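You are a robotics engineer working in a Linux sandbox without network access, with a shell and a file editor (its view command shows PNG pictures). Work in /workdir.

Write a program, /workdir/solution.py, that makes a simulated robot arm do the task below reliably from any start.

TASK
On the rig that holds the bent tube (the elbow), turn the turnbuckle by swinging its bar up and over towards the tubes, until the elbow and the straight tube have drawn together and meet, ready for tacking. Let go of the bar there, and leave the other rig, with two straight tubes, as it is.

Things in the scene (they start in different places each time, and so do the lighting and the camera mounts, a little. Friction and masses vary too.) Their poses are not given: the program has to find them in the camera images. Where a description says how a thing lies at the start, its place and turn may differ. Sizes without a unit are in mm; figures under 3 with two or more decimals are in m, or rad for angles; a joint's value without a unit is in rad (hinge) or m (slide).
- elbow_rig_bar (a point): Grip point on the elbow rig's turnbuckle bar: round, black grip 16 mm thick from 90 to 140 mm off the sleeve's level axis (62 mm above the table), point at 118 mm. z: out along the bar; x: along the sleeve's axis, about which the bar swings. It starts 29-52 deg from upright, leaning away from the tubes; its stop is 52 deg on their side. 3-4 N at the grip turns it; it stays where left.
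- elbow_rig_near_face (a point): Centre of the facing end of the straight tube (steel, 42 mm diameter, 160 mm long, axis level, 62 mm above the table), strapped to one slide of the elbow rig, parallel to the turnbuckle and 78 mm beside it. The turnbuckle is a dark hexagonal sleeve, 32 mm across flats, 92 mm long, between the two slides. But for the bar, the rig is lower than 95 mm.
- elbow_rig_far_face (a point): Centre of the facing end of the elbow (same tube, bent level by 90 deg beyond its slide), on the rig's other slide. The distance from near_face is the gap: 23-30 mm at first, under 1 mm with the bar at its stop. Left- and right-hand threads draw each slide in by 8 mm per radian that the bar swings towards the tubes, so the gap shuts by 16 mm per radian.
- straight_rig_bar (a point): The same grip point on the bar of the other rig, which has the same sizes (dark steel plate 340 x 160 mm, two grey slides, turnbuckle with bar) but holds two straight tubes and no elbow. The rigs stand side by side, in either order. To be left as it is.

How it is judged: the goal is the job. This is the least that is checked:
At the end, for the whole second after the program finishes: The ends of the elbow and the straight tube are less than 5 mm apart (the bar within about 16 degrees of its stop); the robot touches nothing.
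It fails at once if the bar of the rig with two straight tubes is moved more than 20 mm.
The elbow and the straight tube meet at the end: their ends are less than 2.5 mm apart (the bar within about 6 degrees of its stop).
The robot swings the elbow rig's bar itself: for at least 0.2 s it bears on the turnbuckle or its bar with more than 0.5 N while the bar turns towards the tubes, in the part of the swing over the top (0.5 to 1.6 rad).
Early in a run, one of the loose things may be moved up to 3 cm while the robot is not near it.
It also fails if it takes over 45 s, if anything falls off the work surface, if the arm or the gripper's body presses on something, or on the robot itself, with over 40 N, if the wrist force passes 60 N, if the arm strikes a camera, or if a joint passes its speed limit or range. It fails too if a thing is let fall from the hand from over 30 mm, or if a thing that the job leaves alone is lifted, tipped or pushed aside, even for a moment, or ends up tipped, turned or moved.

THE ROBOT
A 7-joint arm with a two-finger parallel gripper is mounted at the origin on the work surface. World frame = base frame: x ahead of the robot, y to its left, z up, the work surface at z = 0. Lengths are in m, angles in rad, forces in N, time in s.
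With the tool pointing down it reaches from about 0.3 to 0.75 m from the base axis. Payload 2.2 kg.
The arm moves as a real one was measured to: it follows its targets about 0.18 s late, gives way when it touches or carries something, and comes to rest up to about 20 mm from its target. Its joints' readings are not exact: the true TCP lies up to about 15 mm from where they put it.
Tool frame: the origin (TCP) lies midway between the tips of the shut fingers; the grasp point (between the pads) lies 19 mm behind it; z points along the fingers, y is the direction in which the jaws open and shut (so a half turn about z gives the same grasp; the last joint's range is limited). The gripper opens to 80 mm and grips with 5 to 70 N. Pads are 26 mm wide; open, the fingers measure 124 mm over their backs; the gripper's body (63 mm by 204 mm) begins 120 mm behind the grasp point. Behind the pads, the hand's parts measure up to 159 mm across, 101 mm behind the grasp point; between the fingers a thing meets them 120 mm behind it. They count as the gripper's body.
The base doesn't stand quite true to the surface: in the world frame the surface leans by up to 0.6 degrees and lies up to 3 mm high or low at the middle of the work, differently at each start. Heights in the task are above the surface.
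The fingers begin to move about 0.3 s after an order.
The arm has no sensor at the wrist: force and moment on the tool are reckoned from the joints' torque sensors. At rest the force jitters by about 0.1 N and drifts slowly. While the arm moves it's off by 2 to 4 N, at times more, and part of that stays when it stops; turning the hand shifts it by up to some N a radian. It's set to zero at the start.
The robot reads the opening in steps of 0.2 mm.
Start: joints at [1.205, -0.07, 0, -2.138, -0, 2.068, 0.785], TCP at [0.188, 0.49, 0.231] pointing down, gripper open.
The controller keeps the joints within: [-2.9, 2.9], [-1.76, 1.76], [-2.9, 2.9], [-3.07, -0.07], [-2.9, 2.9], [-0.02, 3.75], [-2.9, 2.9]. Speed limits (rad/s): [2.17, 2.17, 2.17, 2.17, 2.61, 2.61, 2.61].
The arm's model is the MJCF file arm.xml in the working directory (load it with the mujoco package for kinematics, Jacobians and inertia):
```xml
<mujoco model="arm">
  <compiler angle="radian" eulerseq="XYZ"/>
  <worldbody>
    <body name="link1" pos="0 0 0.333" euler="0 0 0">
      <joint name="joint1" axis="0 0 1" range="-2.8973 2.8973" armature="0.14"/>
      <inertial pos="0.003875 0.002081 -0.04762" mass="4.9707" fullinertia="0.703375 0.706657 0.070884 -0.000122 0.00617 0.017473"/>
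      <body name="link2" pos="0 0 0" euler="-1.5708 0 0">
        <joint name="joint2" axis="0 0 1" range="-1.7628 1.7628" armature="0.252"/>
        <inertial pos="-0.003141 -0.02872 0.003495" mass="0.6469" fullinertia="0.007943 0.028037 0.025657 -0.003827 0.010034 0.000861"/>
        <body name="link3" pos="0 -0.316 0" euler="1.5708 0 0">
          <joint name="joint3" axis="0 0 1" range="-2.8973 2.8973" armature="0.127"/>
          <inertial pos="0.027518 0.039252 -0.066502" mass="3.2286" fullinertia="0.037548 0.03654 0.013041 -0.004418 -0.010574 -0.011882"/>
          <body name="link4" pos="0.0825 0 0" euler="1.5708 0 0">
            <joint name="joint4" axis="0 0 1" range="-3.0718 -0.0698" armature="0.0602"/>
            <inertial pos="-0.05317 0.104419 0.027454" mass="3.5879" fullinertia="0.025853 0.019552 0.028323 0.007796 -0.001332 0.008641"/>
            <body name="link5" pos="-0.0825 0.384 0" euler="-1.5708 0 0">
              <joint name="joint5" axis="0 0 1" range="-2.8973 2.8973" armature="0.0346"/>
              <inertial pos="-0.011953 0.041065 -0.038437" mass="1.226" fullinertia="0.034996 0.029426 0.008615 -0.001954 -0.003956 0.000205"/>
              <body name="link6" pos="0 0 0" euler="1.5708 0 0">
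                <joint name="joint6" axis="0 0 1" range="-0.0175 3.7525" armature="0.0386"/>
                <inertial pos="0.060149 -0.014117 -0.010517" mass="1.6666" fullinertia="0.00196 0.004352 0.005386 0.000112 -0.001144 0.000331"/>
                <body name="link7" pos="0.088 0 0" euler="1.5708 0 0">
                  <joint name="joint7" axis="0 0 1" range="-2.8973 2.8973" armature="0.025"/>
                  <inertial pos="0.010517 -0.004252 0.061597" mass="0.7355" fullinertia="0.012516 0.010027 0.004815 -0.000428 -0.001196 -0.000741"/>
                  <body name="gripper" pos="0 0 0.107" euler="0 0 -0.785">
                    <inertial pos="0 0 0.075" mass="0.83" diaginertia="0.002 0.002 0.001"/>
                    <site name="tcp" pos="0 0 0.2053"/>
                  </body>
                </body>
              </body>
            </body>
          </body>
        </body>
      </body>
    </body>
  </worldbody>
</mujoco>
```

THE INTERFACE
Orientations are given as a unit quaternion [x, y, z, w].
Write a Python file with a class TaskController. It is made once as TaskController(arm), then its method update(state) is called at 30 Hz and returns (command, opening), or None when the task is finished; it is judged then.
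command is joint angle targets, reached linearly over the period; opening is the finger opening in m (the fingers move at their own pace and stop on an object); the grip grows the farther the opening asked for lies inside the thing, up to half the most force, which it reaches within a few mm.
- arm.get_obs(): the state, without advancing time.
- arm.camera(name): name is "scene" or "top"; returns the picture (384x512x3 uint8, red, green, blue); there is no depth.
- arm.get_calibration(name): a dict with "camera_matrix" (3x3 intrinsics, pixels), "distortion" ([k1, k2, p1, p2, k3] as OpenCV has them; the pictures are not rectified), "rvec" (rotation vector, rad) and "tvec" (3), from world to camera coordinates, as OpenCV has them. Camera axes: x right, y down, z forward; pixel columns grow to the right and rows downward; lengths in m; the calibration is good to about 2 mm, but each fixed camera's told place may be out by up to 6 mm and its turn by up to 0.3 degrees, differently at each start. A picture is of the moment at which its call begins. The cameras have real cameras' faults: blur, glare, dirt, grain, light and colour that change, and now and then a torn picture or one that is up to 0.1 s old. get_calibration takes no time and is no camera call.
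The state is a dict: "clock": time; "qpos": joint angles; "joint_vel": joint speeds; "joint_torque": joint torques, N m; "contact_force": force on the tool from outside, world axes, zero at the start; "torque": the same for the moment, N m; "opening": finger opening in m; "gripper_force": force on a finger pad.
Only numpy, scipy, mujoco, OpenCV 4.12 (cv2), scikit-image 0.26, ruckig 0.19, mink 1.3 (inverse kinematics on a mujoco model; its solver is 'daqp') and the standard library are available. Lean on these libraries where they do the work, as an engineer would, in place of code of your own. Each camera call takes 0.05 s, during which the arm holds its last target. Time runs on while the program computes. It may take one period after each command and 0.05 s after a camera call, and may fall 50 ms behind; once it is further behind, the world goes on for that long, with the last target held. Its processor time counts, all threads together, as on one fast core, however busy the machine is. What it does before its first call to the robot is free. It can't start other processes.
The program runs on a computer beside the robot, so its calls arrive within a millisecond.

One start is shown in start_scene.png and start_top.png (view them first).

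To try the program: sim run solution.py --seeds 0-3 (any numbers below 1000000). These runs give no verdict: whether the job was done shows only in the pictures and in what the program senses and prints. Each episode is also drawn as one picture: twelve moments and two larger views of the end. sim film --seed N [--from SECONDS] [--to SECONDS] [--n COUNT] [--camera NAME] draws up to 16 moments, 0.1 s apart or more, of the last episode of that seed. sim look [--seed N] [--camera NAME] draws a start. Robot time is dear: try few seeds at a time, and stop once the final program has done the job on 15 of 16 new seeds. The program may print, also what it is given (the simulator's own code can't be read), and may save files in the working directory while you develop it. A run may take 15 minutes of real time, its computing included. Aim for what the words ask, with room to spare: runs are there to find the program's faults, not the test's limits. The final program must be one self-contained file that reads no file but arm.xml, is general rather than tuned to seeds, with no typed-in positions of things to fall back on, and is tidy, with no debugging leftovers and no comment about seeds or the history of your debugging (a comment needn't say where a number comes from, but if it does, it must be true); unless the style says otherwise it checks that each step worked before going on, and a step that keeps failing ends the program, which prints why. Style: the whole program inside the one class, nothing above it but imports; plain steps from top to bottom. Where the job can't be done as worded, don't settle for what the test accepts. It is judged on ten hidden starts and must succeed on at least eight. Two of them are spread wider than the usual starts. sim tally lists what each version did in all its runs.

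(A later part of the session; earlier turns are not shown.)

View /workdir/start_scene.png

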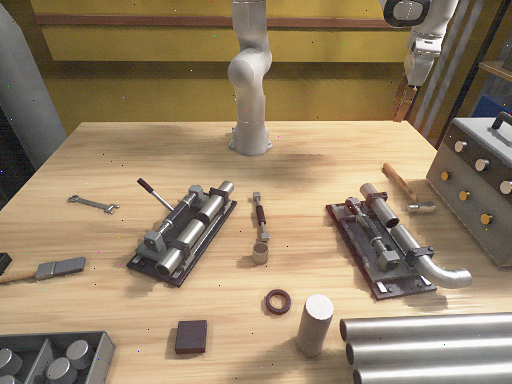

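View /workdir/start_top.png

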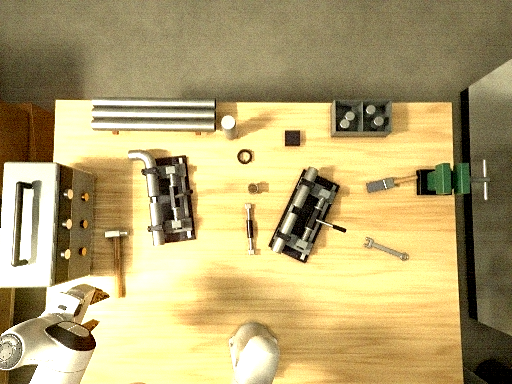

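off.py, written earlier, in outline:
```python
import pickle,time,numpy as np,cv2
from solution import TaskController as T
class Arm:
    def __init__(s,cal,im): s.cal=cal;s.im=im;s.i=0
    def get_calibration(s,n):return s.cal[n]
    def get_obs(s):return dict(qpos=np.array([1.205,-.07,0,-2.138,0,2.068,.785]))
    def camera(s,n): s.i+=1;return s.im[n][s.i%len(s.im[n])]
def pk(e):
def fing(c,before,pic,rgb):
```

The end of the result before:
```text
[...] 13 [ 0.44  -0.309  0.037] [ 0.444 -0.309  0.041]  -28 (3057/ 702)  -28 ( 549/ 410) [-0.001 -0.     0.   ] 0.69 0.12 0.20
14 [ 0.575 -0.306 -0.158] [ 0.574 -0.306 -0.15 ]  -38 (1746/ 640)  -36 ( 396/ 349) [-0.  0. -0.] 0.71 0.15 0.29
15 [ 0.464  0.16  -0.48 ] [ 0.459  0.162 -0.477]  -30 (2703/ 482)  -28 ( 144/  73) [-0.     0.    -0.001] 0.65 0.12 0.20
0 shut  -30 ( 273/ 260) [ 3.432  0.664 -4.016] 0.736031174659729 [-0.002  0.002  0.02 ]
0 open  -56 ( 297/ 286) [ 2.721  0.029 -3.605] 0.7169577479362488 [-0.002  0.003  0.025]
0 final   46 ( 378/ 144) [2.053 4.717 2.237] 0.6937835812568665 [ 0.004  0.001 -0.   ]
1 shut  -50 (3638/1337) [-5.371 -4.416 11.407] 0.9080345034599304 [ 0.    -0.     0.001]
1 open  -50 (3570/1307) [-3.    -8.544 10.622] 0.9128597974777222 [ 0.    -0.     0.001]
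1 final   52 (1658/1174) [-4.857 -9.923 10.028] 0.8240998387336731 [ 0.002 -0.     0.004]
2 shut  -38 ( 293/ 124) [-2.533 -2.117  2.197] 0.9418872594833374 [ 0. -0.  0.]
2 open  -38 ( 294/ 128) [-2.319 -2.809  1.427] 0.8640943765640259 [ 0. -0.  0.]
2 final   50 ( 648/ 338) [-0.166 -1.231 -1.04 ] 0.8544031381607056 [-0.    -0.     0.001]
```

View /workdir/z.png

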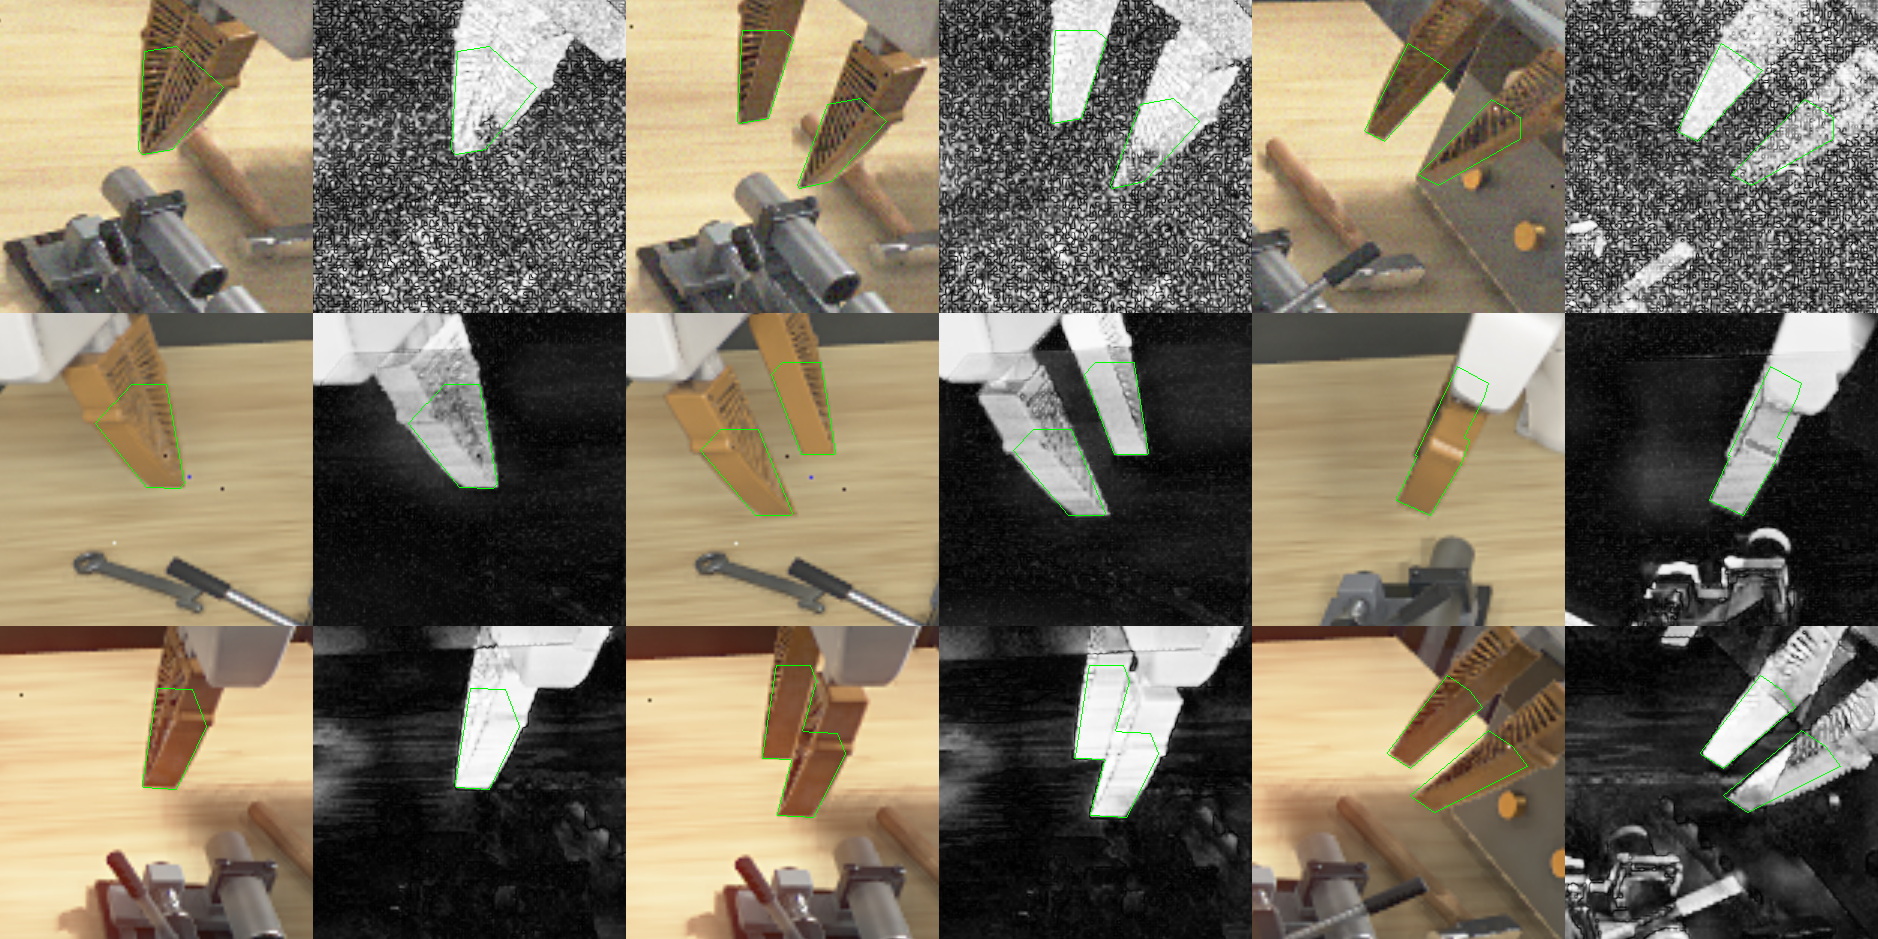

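```bash
cd /workdir; cat > off2.py <<'E'
from off import *
import sys
from multiprocessing import Pool
class U(T):
    cell=0;slides=False;cb=0
    def picture(s,n):
        p=T.picture(s,n)
        if s.cb: p[...,1:]=cv2.GaussianBlur(p[...,1:],None,s.cb)
        return p
    def render(s,pose,rays,groups,angle=np.radians(-40)):
        if not s.slides: s.STOP=T.STOP+(angle+np.radians(40) if angle<-.35 else 0)
        f,fa,p=T.render(s,pose,rays,groups,angle);s.STOP=T.STOP
        if s.cell:
            c=np.round(p[:,:2]/s.cell).astype(int)@(100,1)*(f<8)
            fa=np.unique(fa+1250*c,return_inverse=True)[1]
        return f,fa,p
def go(cfg):
  U.cell,U.slides,U.cb=cfg;out=[];dy=[];da=[];el=[]
  for s in range(16):
    d=pickle.load(open(f'data/s{s}.pkl','rb'));c=U(Arm({n:d[n]['cal'] for n in d},{n:d[n]['im'] for n in d}));F={n:c.picture(n) for n in d};e=[]
    for pl in c.find_plates(F):
        P=c.fit_on_plate(F,pl);e.append(sum(c.elbow_evidence(n,F[n],P[n]) for n in P))
        if len(P)<2 or abs(P['scene'][2])>1: out.append(f'{s} BAD');continue
        E=[c.bar_evidence(n,F[n],P[n],A) for n in P];dy.append(P['top'][2]-P['scene'][2]);da.append(np.degrees(A[E[0].argmax()]-A[E[1].argmax()]))
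        if abs(da[-1])>5 or (s in(0,4,7,14) and pl[1]>0): out.append(f'  {s} {pl[1]:.2f} {pk(E[0])} {pk(E[1])} sum {pk(sum(E))} {dy[-1]:.3f}')
    el.append((max(e),np.ptp(e)))
  for s in range(3):
    D=pickle.load(open(f'data/e{s}.pkl','rb'));S=D['shots'];arm=Arm(D['cal'],{n:[v] for n,v in S[0][1].items()});c=U(arm);P,F=c.find_elbow_rig();r=''
    for i in(1,2,9):
        arm.im={n:[v] for n,v in S[i][1].items()};r+=pk(c.bar_evidence('scene',c.picture('scene'),P['scene'],A))
    out.append(f'  e{s} '+r)
  return f'{cfg} yaw rms {np.sqrt(np.mean(np.square(dy))):.4f} max {np.abs(dy).max():.3f} ang {np.abs(da).mean():.1f} elbow {np.min(el,0)}\n'+'\n'.join(out)
with Pool(4) as p:
  for r in p.map(go,[(0,False,0),(0,False,1),(.07,False,0),(.07,False,1),(.04,False,1),(.04,True,1),(.025,False,1),(.025,True,1)]):print(r)
E
OMP_NUM_THREADS=1 OPENBLAS_NUM_THREADS=1 python3 off2.py
```

```text
(0, False, 0) yaw rms 0.0070 max 0.023 ang 1.7 elbow [0.6   1.084]
  0 0.33  -28 ( 369/ 271)  -32 ( 136/  99) sum  -30 ( 475/ 394) 0.023
  4 0.36  -26 ( 574/ 560)  -40 ( 184/ 141) sum  -40 ( 744/ 688) 0.009
  7 0.30  -46 ( 683/ 659)  -44 ( 288/ 206) sum  -44 ( 964/ 790) 0.007
  10 0.23  -30 (1840/ 408)  -38 (  52/  29) sum  -30 (1869/ 406) -0.002
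  14 0.26  -32 ( 769/ 718)  -32 ( 233/ 110) sum  -32 (1003/ 827) 0.001
  e0  -28 ( 329/ 233) -28 ( 350/ 259)  46 ( 385/ 150)
  e1  -50 (3642/1340) -50 (3578/1310)  52 (1658/1174)
  e2  -38 ( 293/ 121) -38 ( 295/ 126)  50 ( 648/ 338)
(0, False, 1) yaw rms 0.0072 max 0.031 ang 1.8 elbow [0.591 1.162]
  0 0.33  -28 ( 488/ 376)  -32 ( 125/  90) sum  -30 ( 573/ 500) 0.031
  4 0.36  -26 ( 562/ 541)  -38 ( 194/ 130) sum  -40 ( 732/ 678) 0.007
  7 0.30  -46 ( 639/ 631)  -44 ( 290/ 227) sum  -46 ( 927/ 707) 0.007
  10 0.23  -28 (1835/ 382)  -38 (  50/  30) sum  -30 (1853/ 403) 0.001
  14 0.26  -32 ( 962/ 891)  -32 ( 242/ 111) sum  -32 (1203/1002) 0.002
  e0  -28 ( 440/ 331) -28 ( 475/ 363)  46 ( 510/ 203)
  e1  -50 (3354/1377) -50 (3303/1353)  52 (1555/1149)
  e2  -38 ( 276/ 122) -38 ( 278/ 127)  50 ( 637/ 350)
(0.07, False, 0) yaw rms 0.0143 max 0.051 ang 5.2 elbow [0.687 0.864]
  0 0.33  -24 ( 121/  85)  -32 ( 130/ 118) sum  -24 ( 222/ 195) 0.005
  4 0.36  -20 ( 169/ 149)  -40 ( 264/ 158) sum  -34 ( 324/ 279) -0.045
  7 0.30    0 ( 284/ 163)  -44 ( 306/ 247) sum  -44 ( 317/ 310) -0.011
  8 0.34  -32 ( 439/ 366)   24 (  64/  54) sum  -32 ( 382/ 188) -0.015
13 BAD
  14 0.26  -32 ( 744/ 669)  -26 ( 287/ 105) sum  -26 ( 989/ 769) -0.018
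  e0    4 ( 126/ 110) -24 ( 102/  94)   6 ( 204/ 170)
  e1  -50 (3258/1370) -50 (3239/1370)  52 (1472/1152)
  e2  -36 (1042/ 299) -36 (1048/ 303)  50 (1264/ 465)
(0.07, False, 1) yaw rms 0.0138 max 0.053 ang 4.5 elbow [0.699 0.865]
  0 0.33  -24 ( 160/ 155)  -30 ( 128/ 112) sum  -24 ( 260/ 248) 0.007
  1 0.30  -34 (1387/ 425)  -28 ( 274/ 195) sum  -34 (1639/ 680) 0.002
  4 0.36  -20 ( 200/ 174)  -38 ( 251/ 162) sum  -36 ( 363/ 303) -0.039
  7 0.30   -2 ( 293/ 179)  -44 ( 301/ 249) sum  -44 ( 314/ 310) -0.010
  8 0.34  -32 ( 478/ 391)    6 (  63/  55) sum  -32 ( 387/ 208) -0.011
13 BAD
  14 0.26  -32 ( 920/ 814)  -26 ( 302/ 112) sum  -26 (1147/ 951) -0.019
  e0    2 ( 179/ 166) -22 ( 145/ 139)  56 ( 282/ 281)
  e1  -50 (3054/1278) -50 (3037/1282)  52 (1504/1131)
  e2  -36 ( 999/ 263) -36 (1006/ 265)  50 (1277/ 456)
(0.04, False, 1) yaw rms 0.0184 max 0.076 ang 5.8 elbow [0.561 0.613]
  0 0.33  -10 ( 151/ 123)    8 (  99/  80) sum  -10 ( 208/ 167) -0.051
  2 0.33  -30 ( 472/ 416)   -4 (  97/  65) sum  -30 ( 500/ 445) -0.005
  4 0.36  -18 ( 160/ 110)  -40 ( 232/ 196) sum  -34 ( 315/ 314) -0.034
  7 0.30   -2 ( 232/ 212)  -46 ( 390/ 236) sum  -46 ( 437/ 327) -0.008
  8 0.34  -34 ( 621/ 548)   -2 ( 159/  83) sum  -32 ( 598/ 450) -0.076
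  13 0.28  -44 (1531/ 723)  -32 (  56/  52) sum  -44 (1444/ 746) 0.013
  14 0.26  -34 (1137/1050)  -34 ( 502/ 269) sum  -34 (1639/1319) 0.007
  e0  -10 ( 130/  98) -10 ( 129/ 100)  -8 ( 141/  90)
  e1  -52 (2545/1158) -52 (2522/1154)  52 (1719/1418)
  e2  -30 ( 494/ 430) -30 ( 490/ 422)  56 (1122/ 762)
(0.04, True, 1) yaw rms 0.0184 max 0.076 ang 5.9 elbow [0.561 0.613]
  0 0.33  -10 ( 151/ 115)    8 (  90/  71) sum  -10 ( 199/ 159) -0.051
  2 0.33  -30 ( 453/ 416)   -4 (  98/  71) sum  -30 ( 481/ 446) -0.005
  4 0.36  -18 ( 181/ 144)  -40 ( 232/ 202) sum  -34 ( 356/ 336) -0.034
  7 0.30   -2 ( 209/ 189)  -46 ( 398/ 251) sum  -44 ( 414/ 355) -0.008
  8 0.34  -34 ( 619/ 531)   -2 ( 159/  84) sum  -32 ( 593/ 441) -0.076
  13 0.28  -44 (1535/ 679)  -32 (  57/  53) sum  -44 (1447/ 704) 0.013
  14 0.26  -34 (1176/1056)  -34 ( 495/ 235) sum  -34 (1671/1292) 0.007
  e0  -10 ( 144/ 110) -10 ( 141/ 104)  -8 ( 140/  89)
  e1  -52 (2509/1157) -52 (2482/1151)  52 (1743/1442)
  e2  -30 ( 494/ 430) -30 ( 490/ 422)  56 (1122/ 762)
(0.025, False, 1) yaw rms 0.0069 max 0.021 ang 4.7 elbow [0.55  0.845]
  0 0.33  -22 ( 249/ 152)  -32 ( 167/ 160) sum  -22 ( 395/ 276) 0.009
  1 0.30  -34 (1613/ 601)  -28 ( 211/ 163) sum  -34 (1804/ 574) 0.009
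  2 0.33   10 ( 504/ 486)  -36 ( 215/ 169) sum  -32 ( 660/ 506) -0.009
  4 0.36  -34 ( 277/ 244)  -38 ( 223/ 196) sum  -36 ( 468/ 415) -0.001
  7 0.30  -40 ( 319/ 292)  -44 ( 238/ 132) sum  -44 ( 514/ 417) 0.012
  8 0.34  -34 ( 888/ 784)    0 ( 142/  71) sum  -32 ( 772/ 575) -0.021
  11 0.35  -38 (1525/ 327)  -18 ( 176/ 124) sum  -38 (1591/ 444) 0.006
13 BAD
14 BAD
  e0  -22 ( 240/ 136) -22 ( 272/ 172)  48 ( 136/ 114)
  e1  -48 (2406/1357) -48 (2370/1333)  52 (1545/1392)
  e2   10 ( 508/ 500)  10 ( 507/ 500)  54 (1097/ 677)
(0.025, True, 1) yaw rms 0.0069 max 0.021 ang 4.7 elbow [0.55  0.845]
  0 0.33  -22 ( 190/ 152)  -30 ( 205/ 180) sum  -22 ( 370/ 286) 0.009
  2 0.33   10 ( 504/ 458)  -36 ( 214/ 173) sum  -32 ( 641/ 506) -0.009
  4 0.36  -34 ( 239/ 222)  -40 ( 226/ 199) sum  -38 ( 420/ 418) -0.001
  7 0.30  -40 ( 319/ 299)  -46 ( 266/ 133) sum  -44 ( 540/ 413) 0.012
  8 0.34  -34 ( 844/ 805)    0 ( 142/  71) sum  -32 ( 725/ 523) -0.021
  11 0.35  -38 (1524/ 314)  -18 ( 176/ 125) sum  -38 (1591/ 432) 0.006
13 BAD
14 BAD
  e0  -54 ( 173/ 170) -54 ( 210/ 195)  48 ( 149/ 126)
  e1  -48 (2516/1428) -48 (2484/1407)  52 (1545/1392)
  e2   10 ( 526/ 496)  10 ( 525/ 495)  54 (1097/ 677)
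```

```bash
cd /workdir; cat > off3.py <<'E'
from off import *
import itertools
from multiprocessing import Pool
def prep(c,camera,picture,pose):
    fan=[(x,r*np.sin(a),.062+r*np.cos(a)) for x,r,a in c.grid((-.025,.025),(0,.15),np.linspace(-1.1,1.1,9))]
    px=c.pixels_within(camera,c.to_world(pose,np.vstack([fan,c.grid((-.025,.025),(.1,),(.062,))])),.8);ry=c.rays(camera,px);R=[]
    for a in A:
        c.STOP=T.STOP+(a+np.radians(40) if a<-.35 else 0);f,fa,_=c.render(pose,ry,[0,1,2],a);R.append((f==9,fa.astype(np.int16)))
    c.STOP=T.STOP
    return c.sample(picture,px),R
W=[]
for s in range(16):
    d=pickle.load(open(f'data/s{s}.pkl','rb'));c=T(Arm({n:d[n]['cal'] for n in d},{n:d[n]['im'] for n in d}));F={n:c.picture(n) for n in d}
    for pl in c.find_plates(F):
        P=c.fit_on_plate(F,pl);W.append((f'{s}{"RL"[int(pl[1]>0)]}',[prep(c,n,F[n],P[n]) for n in P]))
for s in range(3):
    D=pickle.load(open(f'data/e{s}.pkl','rb'));S=D['shots'];arm=Arm(D['cal'],{n:[v] for n,v in S[0][1].items()});c=T(arm);P,F=c.find_elbow_rig()
    arm.im={n:[v] for n,v in S[9][1].items()};W.append((f'e{s}',[prep(c,'scene',c.picture('scene'),P['scene'])]))
def ev(col,R,lg,ch,sig,bl):
    col=col*np.float32([1,ch,ch])
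    if lg: col[:,0]=30*np.log(np.maximum(col[:,0]-np.percentile(col[:,0],1),0)+lg)
    black=np.median(col[col[:,0]<=np.percentile(col[:,0],15)],0);m=[]
    for g,fa in R:
        p=T.paint(col,fa);p[g]=p[g]*(1-bl)+bl*black;m.append(np.log(((col-p)**2).sum(1)+sig**2).sum())
    return np.median(m)-np.array(m)
def go(cfg):
    o=[];da=[]
    for k,w in W:
        E=[ev(*x,*cfg) for x in w]
        if k[0]=='e':o.append(k+pk(E[0]));continue
        da.append(abs(np.degrees(A[E[0].argmax()]-A[E[1].argmax()])))
        if k in('0L','4L','7L') or da[-1]>7:o.append(k+pk(E[0])+pk(E[1]))
    return f'{cfg} {np.mean(da):.1f} | '+' | '.join(o).replace('  ',' ')
with Pool(4) as p:
    for r in p.map(go,itertools.product((0,15),(1,.5),(4,10),(.5,.8))):print(r)
E
OMP_NUM_THREADS=1 OPENBLAS_NUM_THREADS=1 python3 off3.py
```

```text
(0, 1, 4, 0.5) 1.3 | 0L -28 ( 676/ 527) -32 ( 195/ 136) | 4L -34 ( 952/ 917) -34 ( 301/ 222) | 7L -46 (1034/ 952) -44 ( 512/ 399) | 10L -28 (2344/ 661) -38 ( 153/ 94) | e0 46 ( 585/ 257) | e1 52 (2061/1389) | e2 50 (1154/ 654)
(0, 1, 4, 0.8) 1.6 | 0L -28 ( 758/ 598) -32 ( 225/ 167) | 4L -28 (1006/1003) -34 ( 291/ 218) | 7L -46 (1173/1088) -44 ( 463/ 336) | 10L -28 (2374/ 665) -40 ( 163/ 103) | e0 46 ( 637/ 303) | e1 52 (2201/1548) | e2 50 (1150/ 614)
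(0, 1, 10, 0.5) 1.6 | 0L -28 ( 432/ 325) -32 ( 113/ 81) | 4L -28 ( 559/ 543) -36 ( 193/ 138) | 7L -46 ( 605/ 579) -44 ( 347/ 264) | 10L -28 (1261/ 338) -38 ( 86/ 45) | e0 46 ( 425/ 176) | e1 52 (1047/ 754) | e2 50 ( 821/ 483)
(0, 1, 10, 0.8) 1.9 | 0L -28 ( 507/ 396) -34 ( 129/ 82) | 4L -26 ( 646/ 630) -40 ( 179/ 158) | 7L -46 ( 745/ 718) -44 ( 323/ 220) | 10L -30 (1337/ 329) -38 ( 87/ 47) | e0 46 ( 458/ 206) | e1 52 (1214/ 926) | e2 50 ( 883/ 499)
(0, 0.5, 4, 0.5) 1.2 | 0L -28 ( 831/ 641) -32 ( 200/ 144) | 4L -34 ( 828/ 793) -34 ( 312/ 234) | 7L -46 ( 940/ 860) -44 ( 568/ 454) | 10L -30 (2264/ 678) -38 ( 187/ 105) | e0 46 ( 584/ 294) | e1 52 (1961/1253) | e2 50 (1226/ 801)
(0, 0.5, 4, 0.8) 1.4 | 0L -28 ( 921/ 718) -32 ( 217/ 164) | 4L -36 ( 907/ 901) -34 ( 300/ 240) | 7L -46 (1097/1017) -44 ( 524/ 391) | 10L -30 (2323/ 650) -38 ( 204/ 105) | e0 46 ( 645/ 345) | e1 52 (2121/1429) | e2 50 (1246/ 776)
(0, 0.5, 10, 0.5) 1.6 | 0L -28 ( 473/ 349) -32 ( 98/ 73) | 4L -26 ( 466/ 454) -38 ( 204/ 161) | 7L -46 ( 526/ 503) -44 ( 365/ 282) | 10L -30 (1169/ 329) -38 ( 102/ 47) | e0 46 ( 383/ 179) | e1 52 ( 943/ 647) | e2 50 ( 779/ 513)
(0, 0.5, 10, 0.8) 1.9 | 0L -28 ( 555/ 428) -34 ( 124/ 76) | 4L -26 ( 565/ 553) -40 ( 196/ 159) | 7L -46 ( 676/ 654) -44 ( 345/ 242) | 10L -30 (1237/ 304) -38 ( 105/ 56) | e0 46 ( 428/ 215) | e1 52 (1100/ 809) | e2 50 ( 856/ 552)
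(15, 1, 4, 0.5) 2.2 | 0L -28 ( 655/ 471) -32 ( 197/ 136) | 4L -28 (1010/ 962) -34 ( 235/ 163) | 7L -46 (1219/1103) -44 ( 394/ 291) | 10L -28 (2058/ 584) -40 ( 108/ 58) | 11L -38 (1108/ 459) -48 ( 123/ 119) | e0 46 ( 637/ 273) | e1 52 (2020/1318) | e2 50 (1016/ 539)
(15, 1, 4, 0.8) 2.2 | 0L -28 ( 729/ 536) -34 ( 215/ 118) | 4L -28 (1077/1039) -34 ( 226/ 161) | 7L -46 (1340/1223) -44 ( 346/ 231) | 10L -28 (2098/ 598) -42 ( 133/ 99) | 11L -38 (1159/ 425) -48 ( 165/ 158) | e0 46 ( 679/ 310) | e1 52 (2185/1504) | e2 50 ( 993/ 480)
(15, 1, 10, 0.5) 2.2 | 0L -28 ( 386/ 268) -32 ( 93/ 55) | 4L -28 ( 545/ 520) -40 ( 140/ 114) | 7L -46 ( 687/ 640) -44 ( 229/ 159) | 10L -28 ( 983/ 256) -40 ( 48/ 28) | 11L -38 ( 660/ 204) -48 ( 77/ 68) | e0 46 ( 430/ 185) | e1 52 ( 957/ 664) | e2 50 ( 739/ 383)
(15, 1, 10, 0.8) 2.2 | 0L -28 ( 450/ 331) -34 ( 105/ 63) | 3R -48 (1820/ 808) -56 ( 311/ 305) | 4L -28 ( 623/ 603) -40 ( 130/ 102) | 7L -46 ( 812/ 765) -44 ( 203/ 116) | 10L -28 (1038/ 271) -38 ( 46/ 42) | e0 46 ( 467/ 210) | e1 52 (1128/ 841) | e2 50 ( 818/ 419)
(15, 0.5, 4, 0.5) 1.6 | 0L -28 ( 812/ 581) -32 ( 202/ 136) | 4L -28 ( 860/ 828) -34 ( 243/ 190) | 7L -46 (1134/1020) -44 ( 395/ 286) | 10L -28 (1850/ 588) -38 ( 99/ 61) | e0 46 ( 649/ 306) | e1 52 (1910/1165) | e2 50 (1029/ 623)
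(15, 0.5, 4, 0.8) 1.7 | 0L -28 ( 898/ 654) -32 ( 221/ 162) | 4L -28 ( 954/ 934) -40 ( 238/ 209) | 7L -46 (1274/1161) -44 ( 347/ 225) | 10L -30 (1894/ 566) -38 ( 118/ 87) | e0 46 ( 715/ 363) | e1 52 (2079/1351) | e2 50 (1095/ 644)
(15, 0.5, 10, 0.5) 1.9 | 0L -28 ( 415/ 280) -32 ( 92/ 58) | 4L -26 ( 433/ 415) -40 ( 147/ 109) | 7L -46 ( 598/ 554) -44 ( 199/ 132) | 10L -28 ( 818/ 244) -36 ( 34/ 30) | e0 46 ( 382/ 172) | e1 52 ( 821/ 525) | e2 50 ( 663/ 377)
(15, 0.5, 10, 0.8) 2.2 | 0L -28 ( 488/ 358) -32 ( 101/ 62) | 4L -26 ( 526/ 508) -40 ( 149/ 100) | 7L -46 ( 733/ 691) -44 ( 179/ 96) | 10L -30 ( 870/ 223) -12 ( 49/ 39) | e0 46 ( 421/ 206) | e1 52 ( 983/ 693) | e2 50 ( 760/ 442)
```

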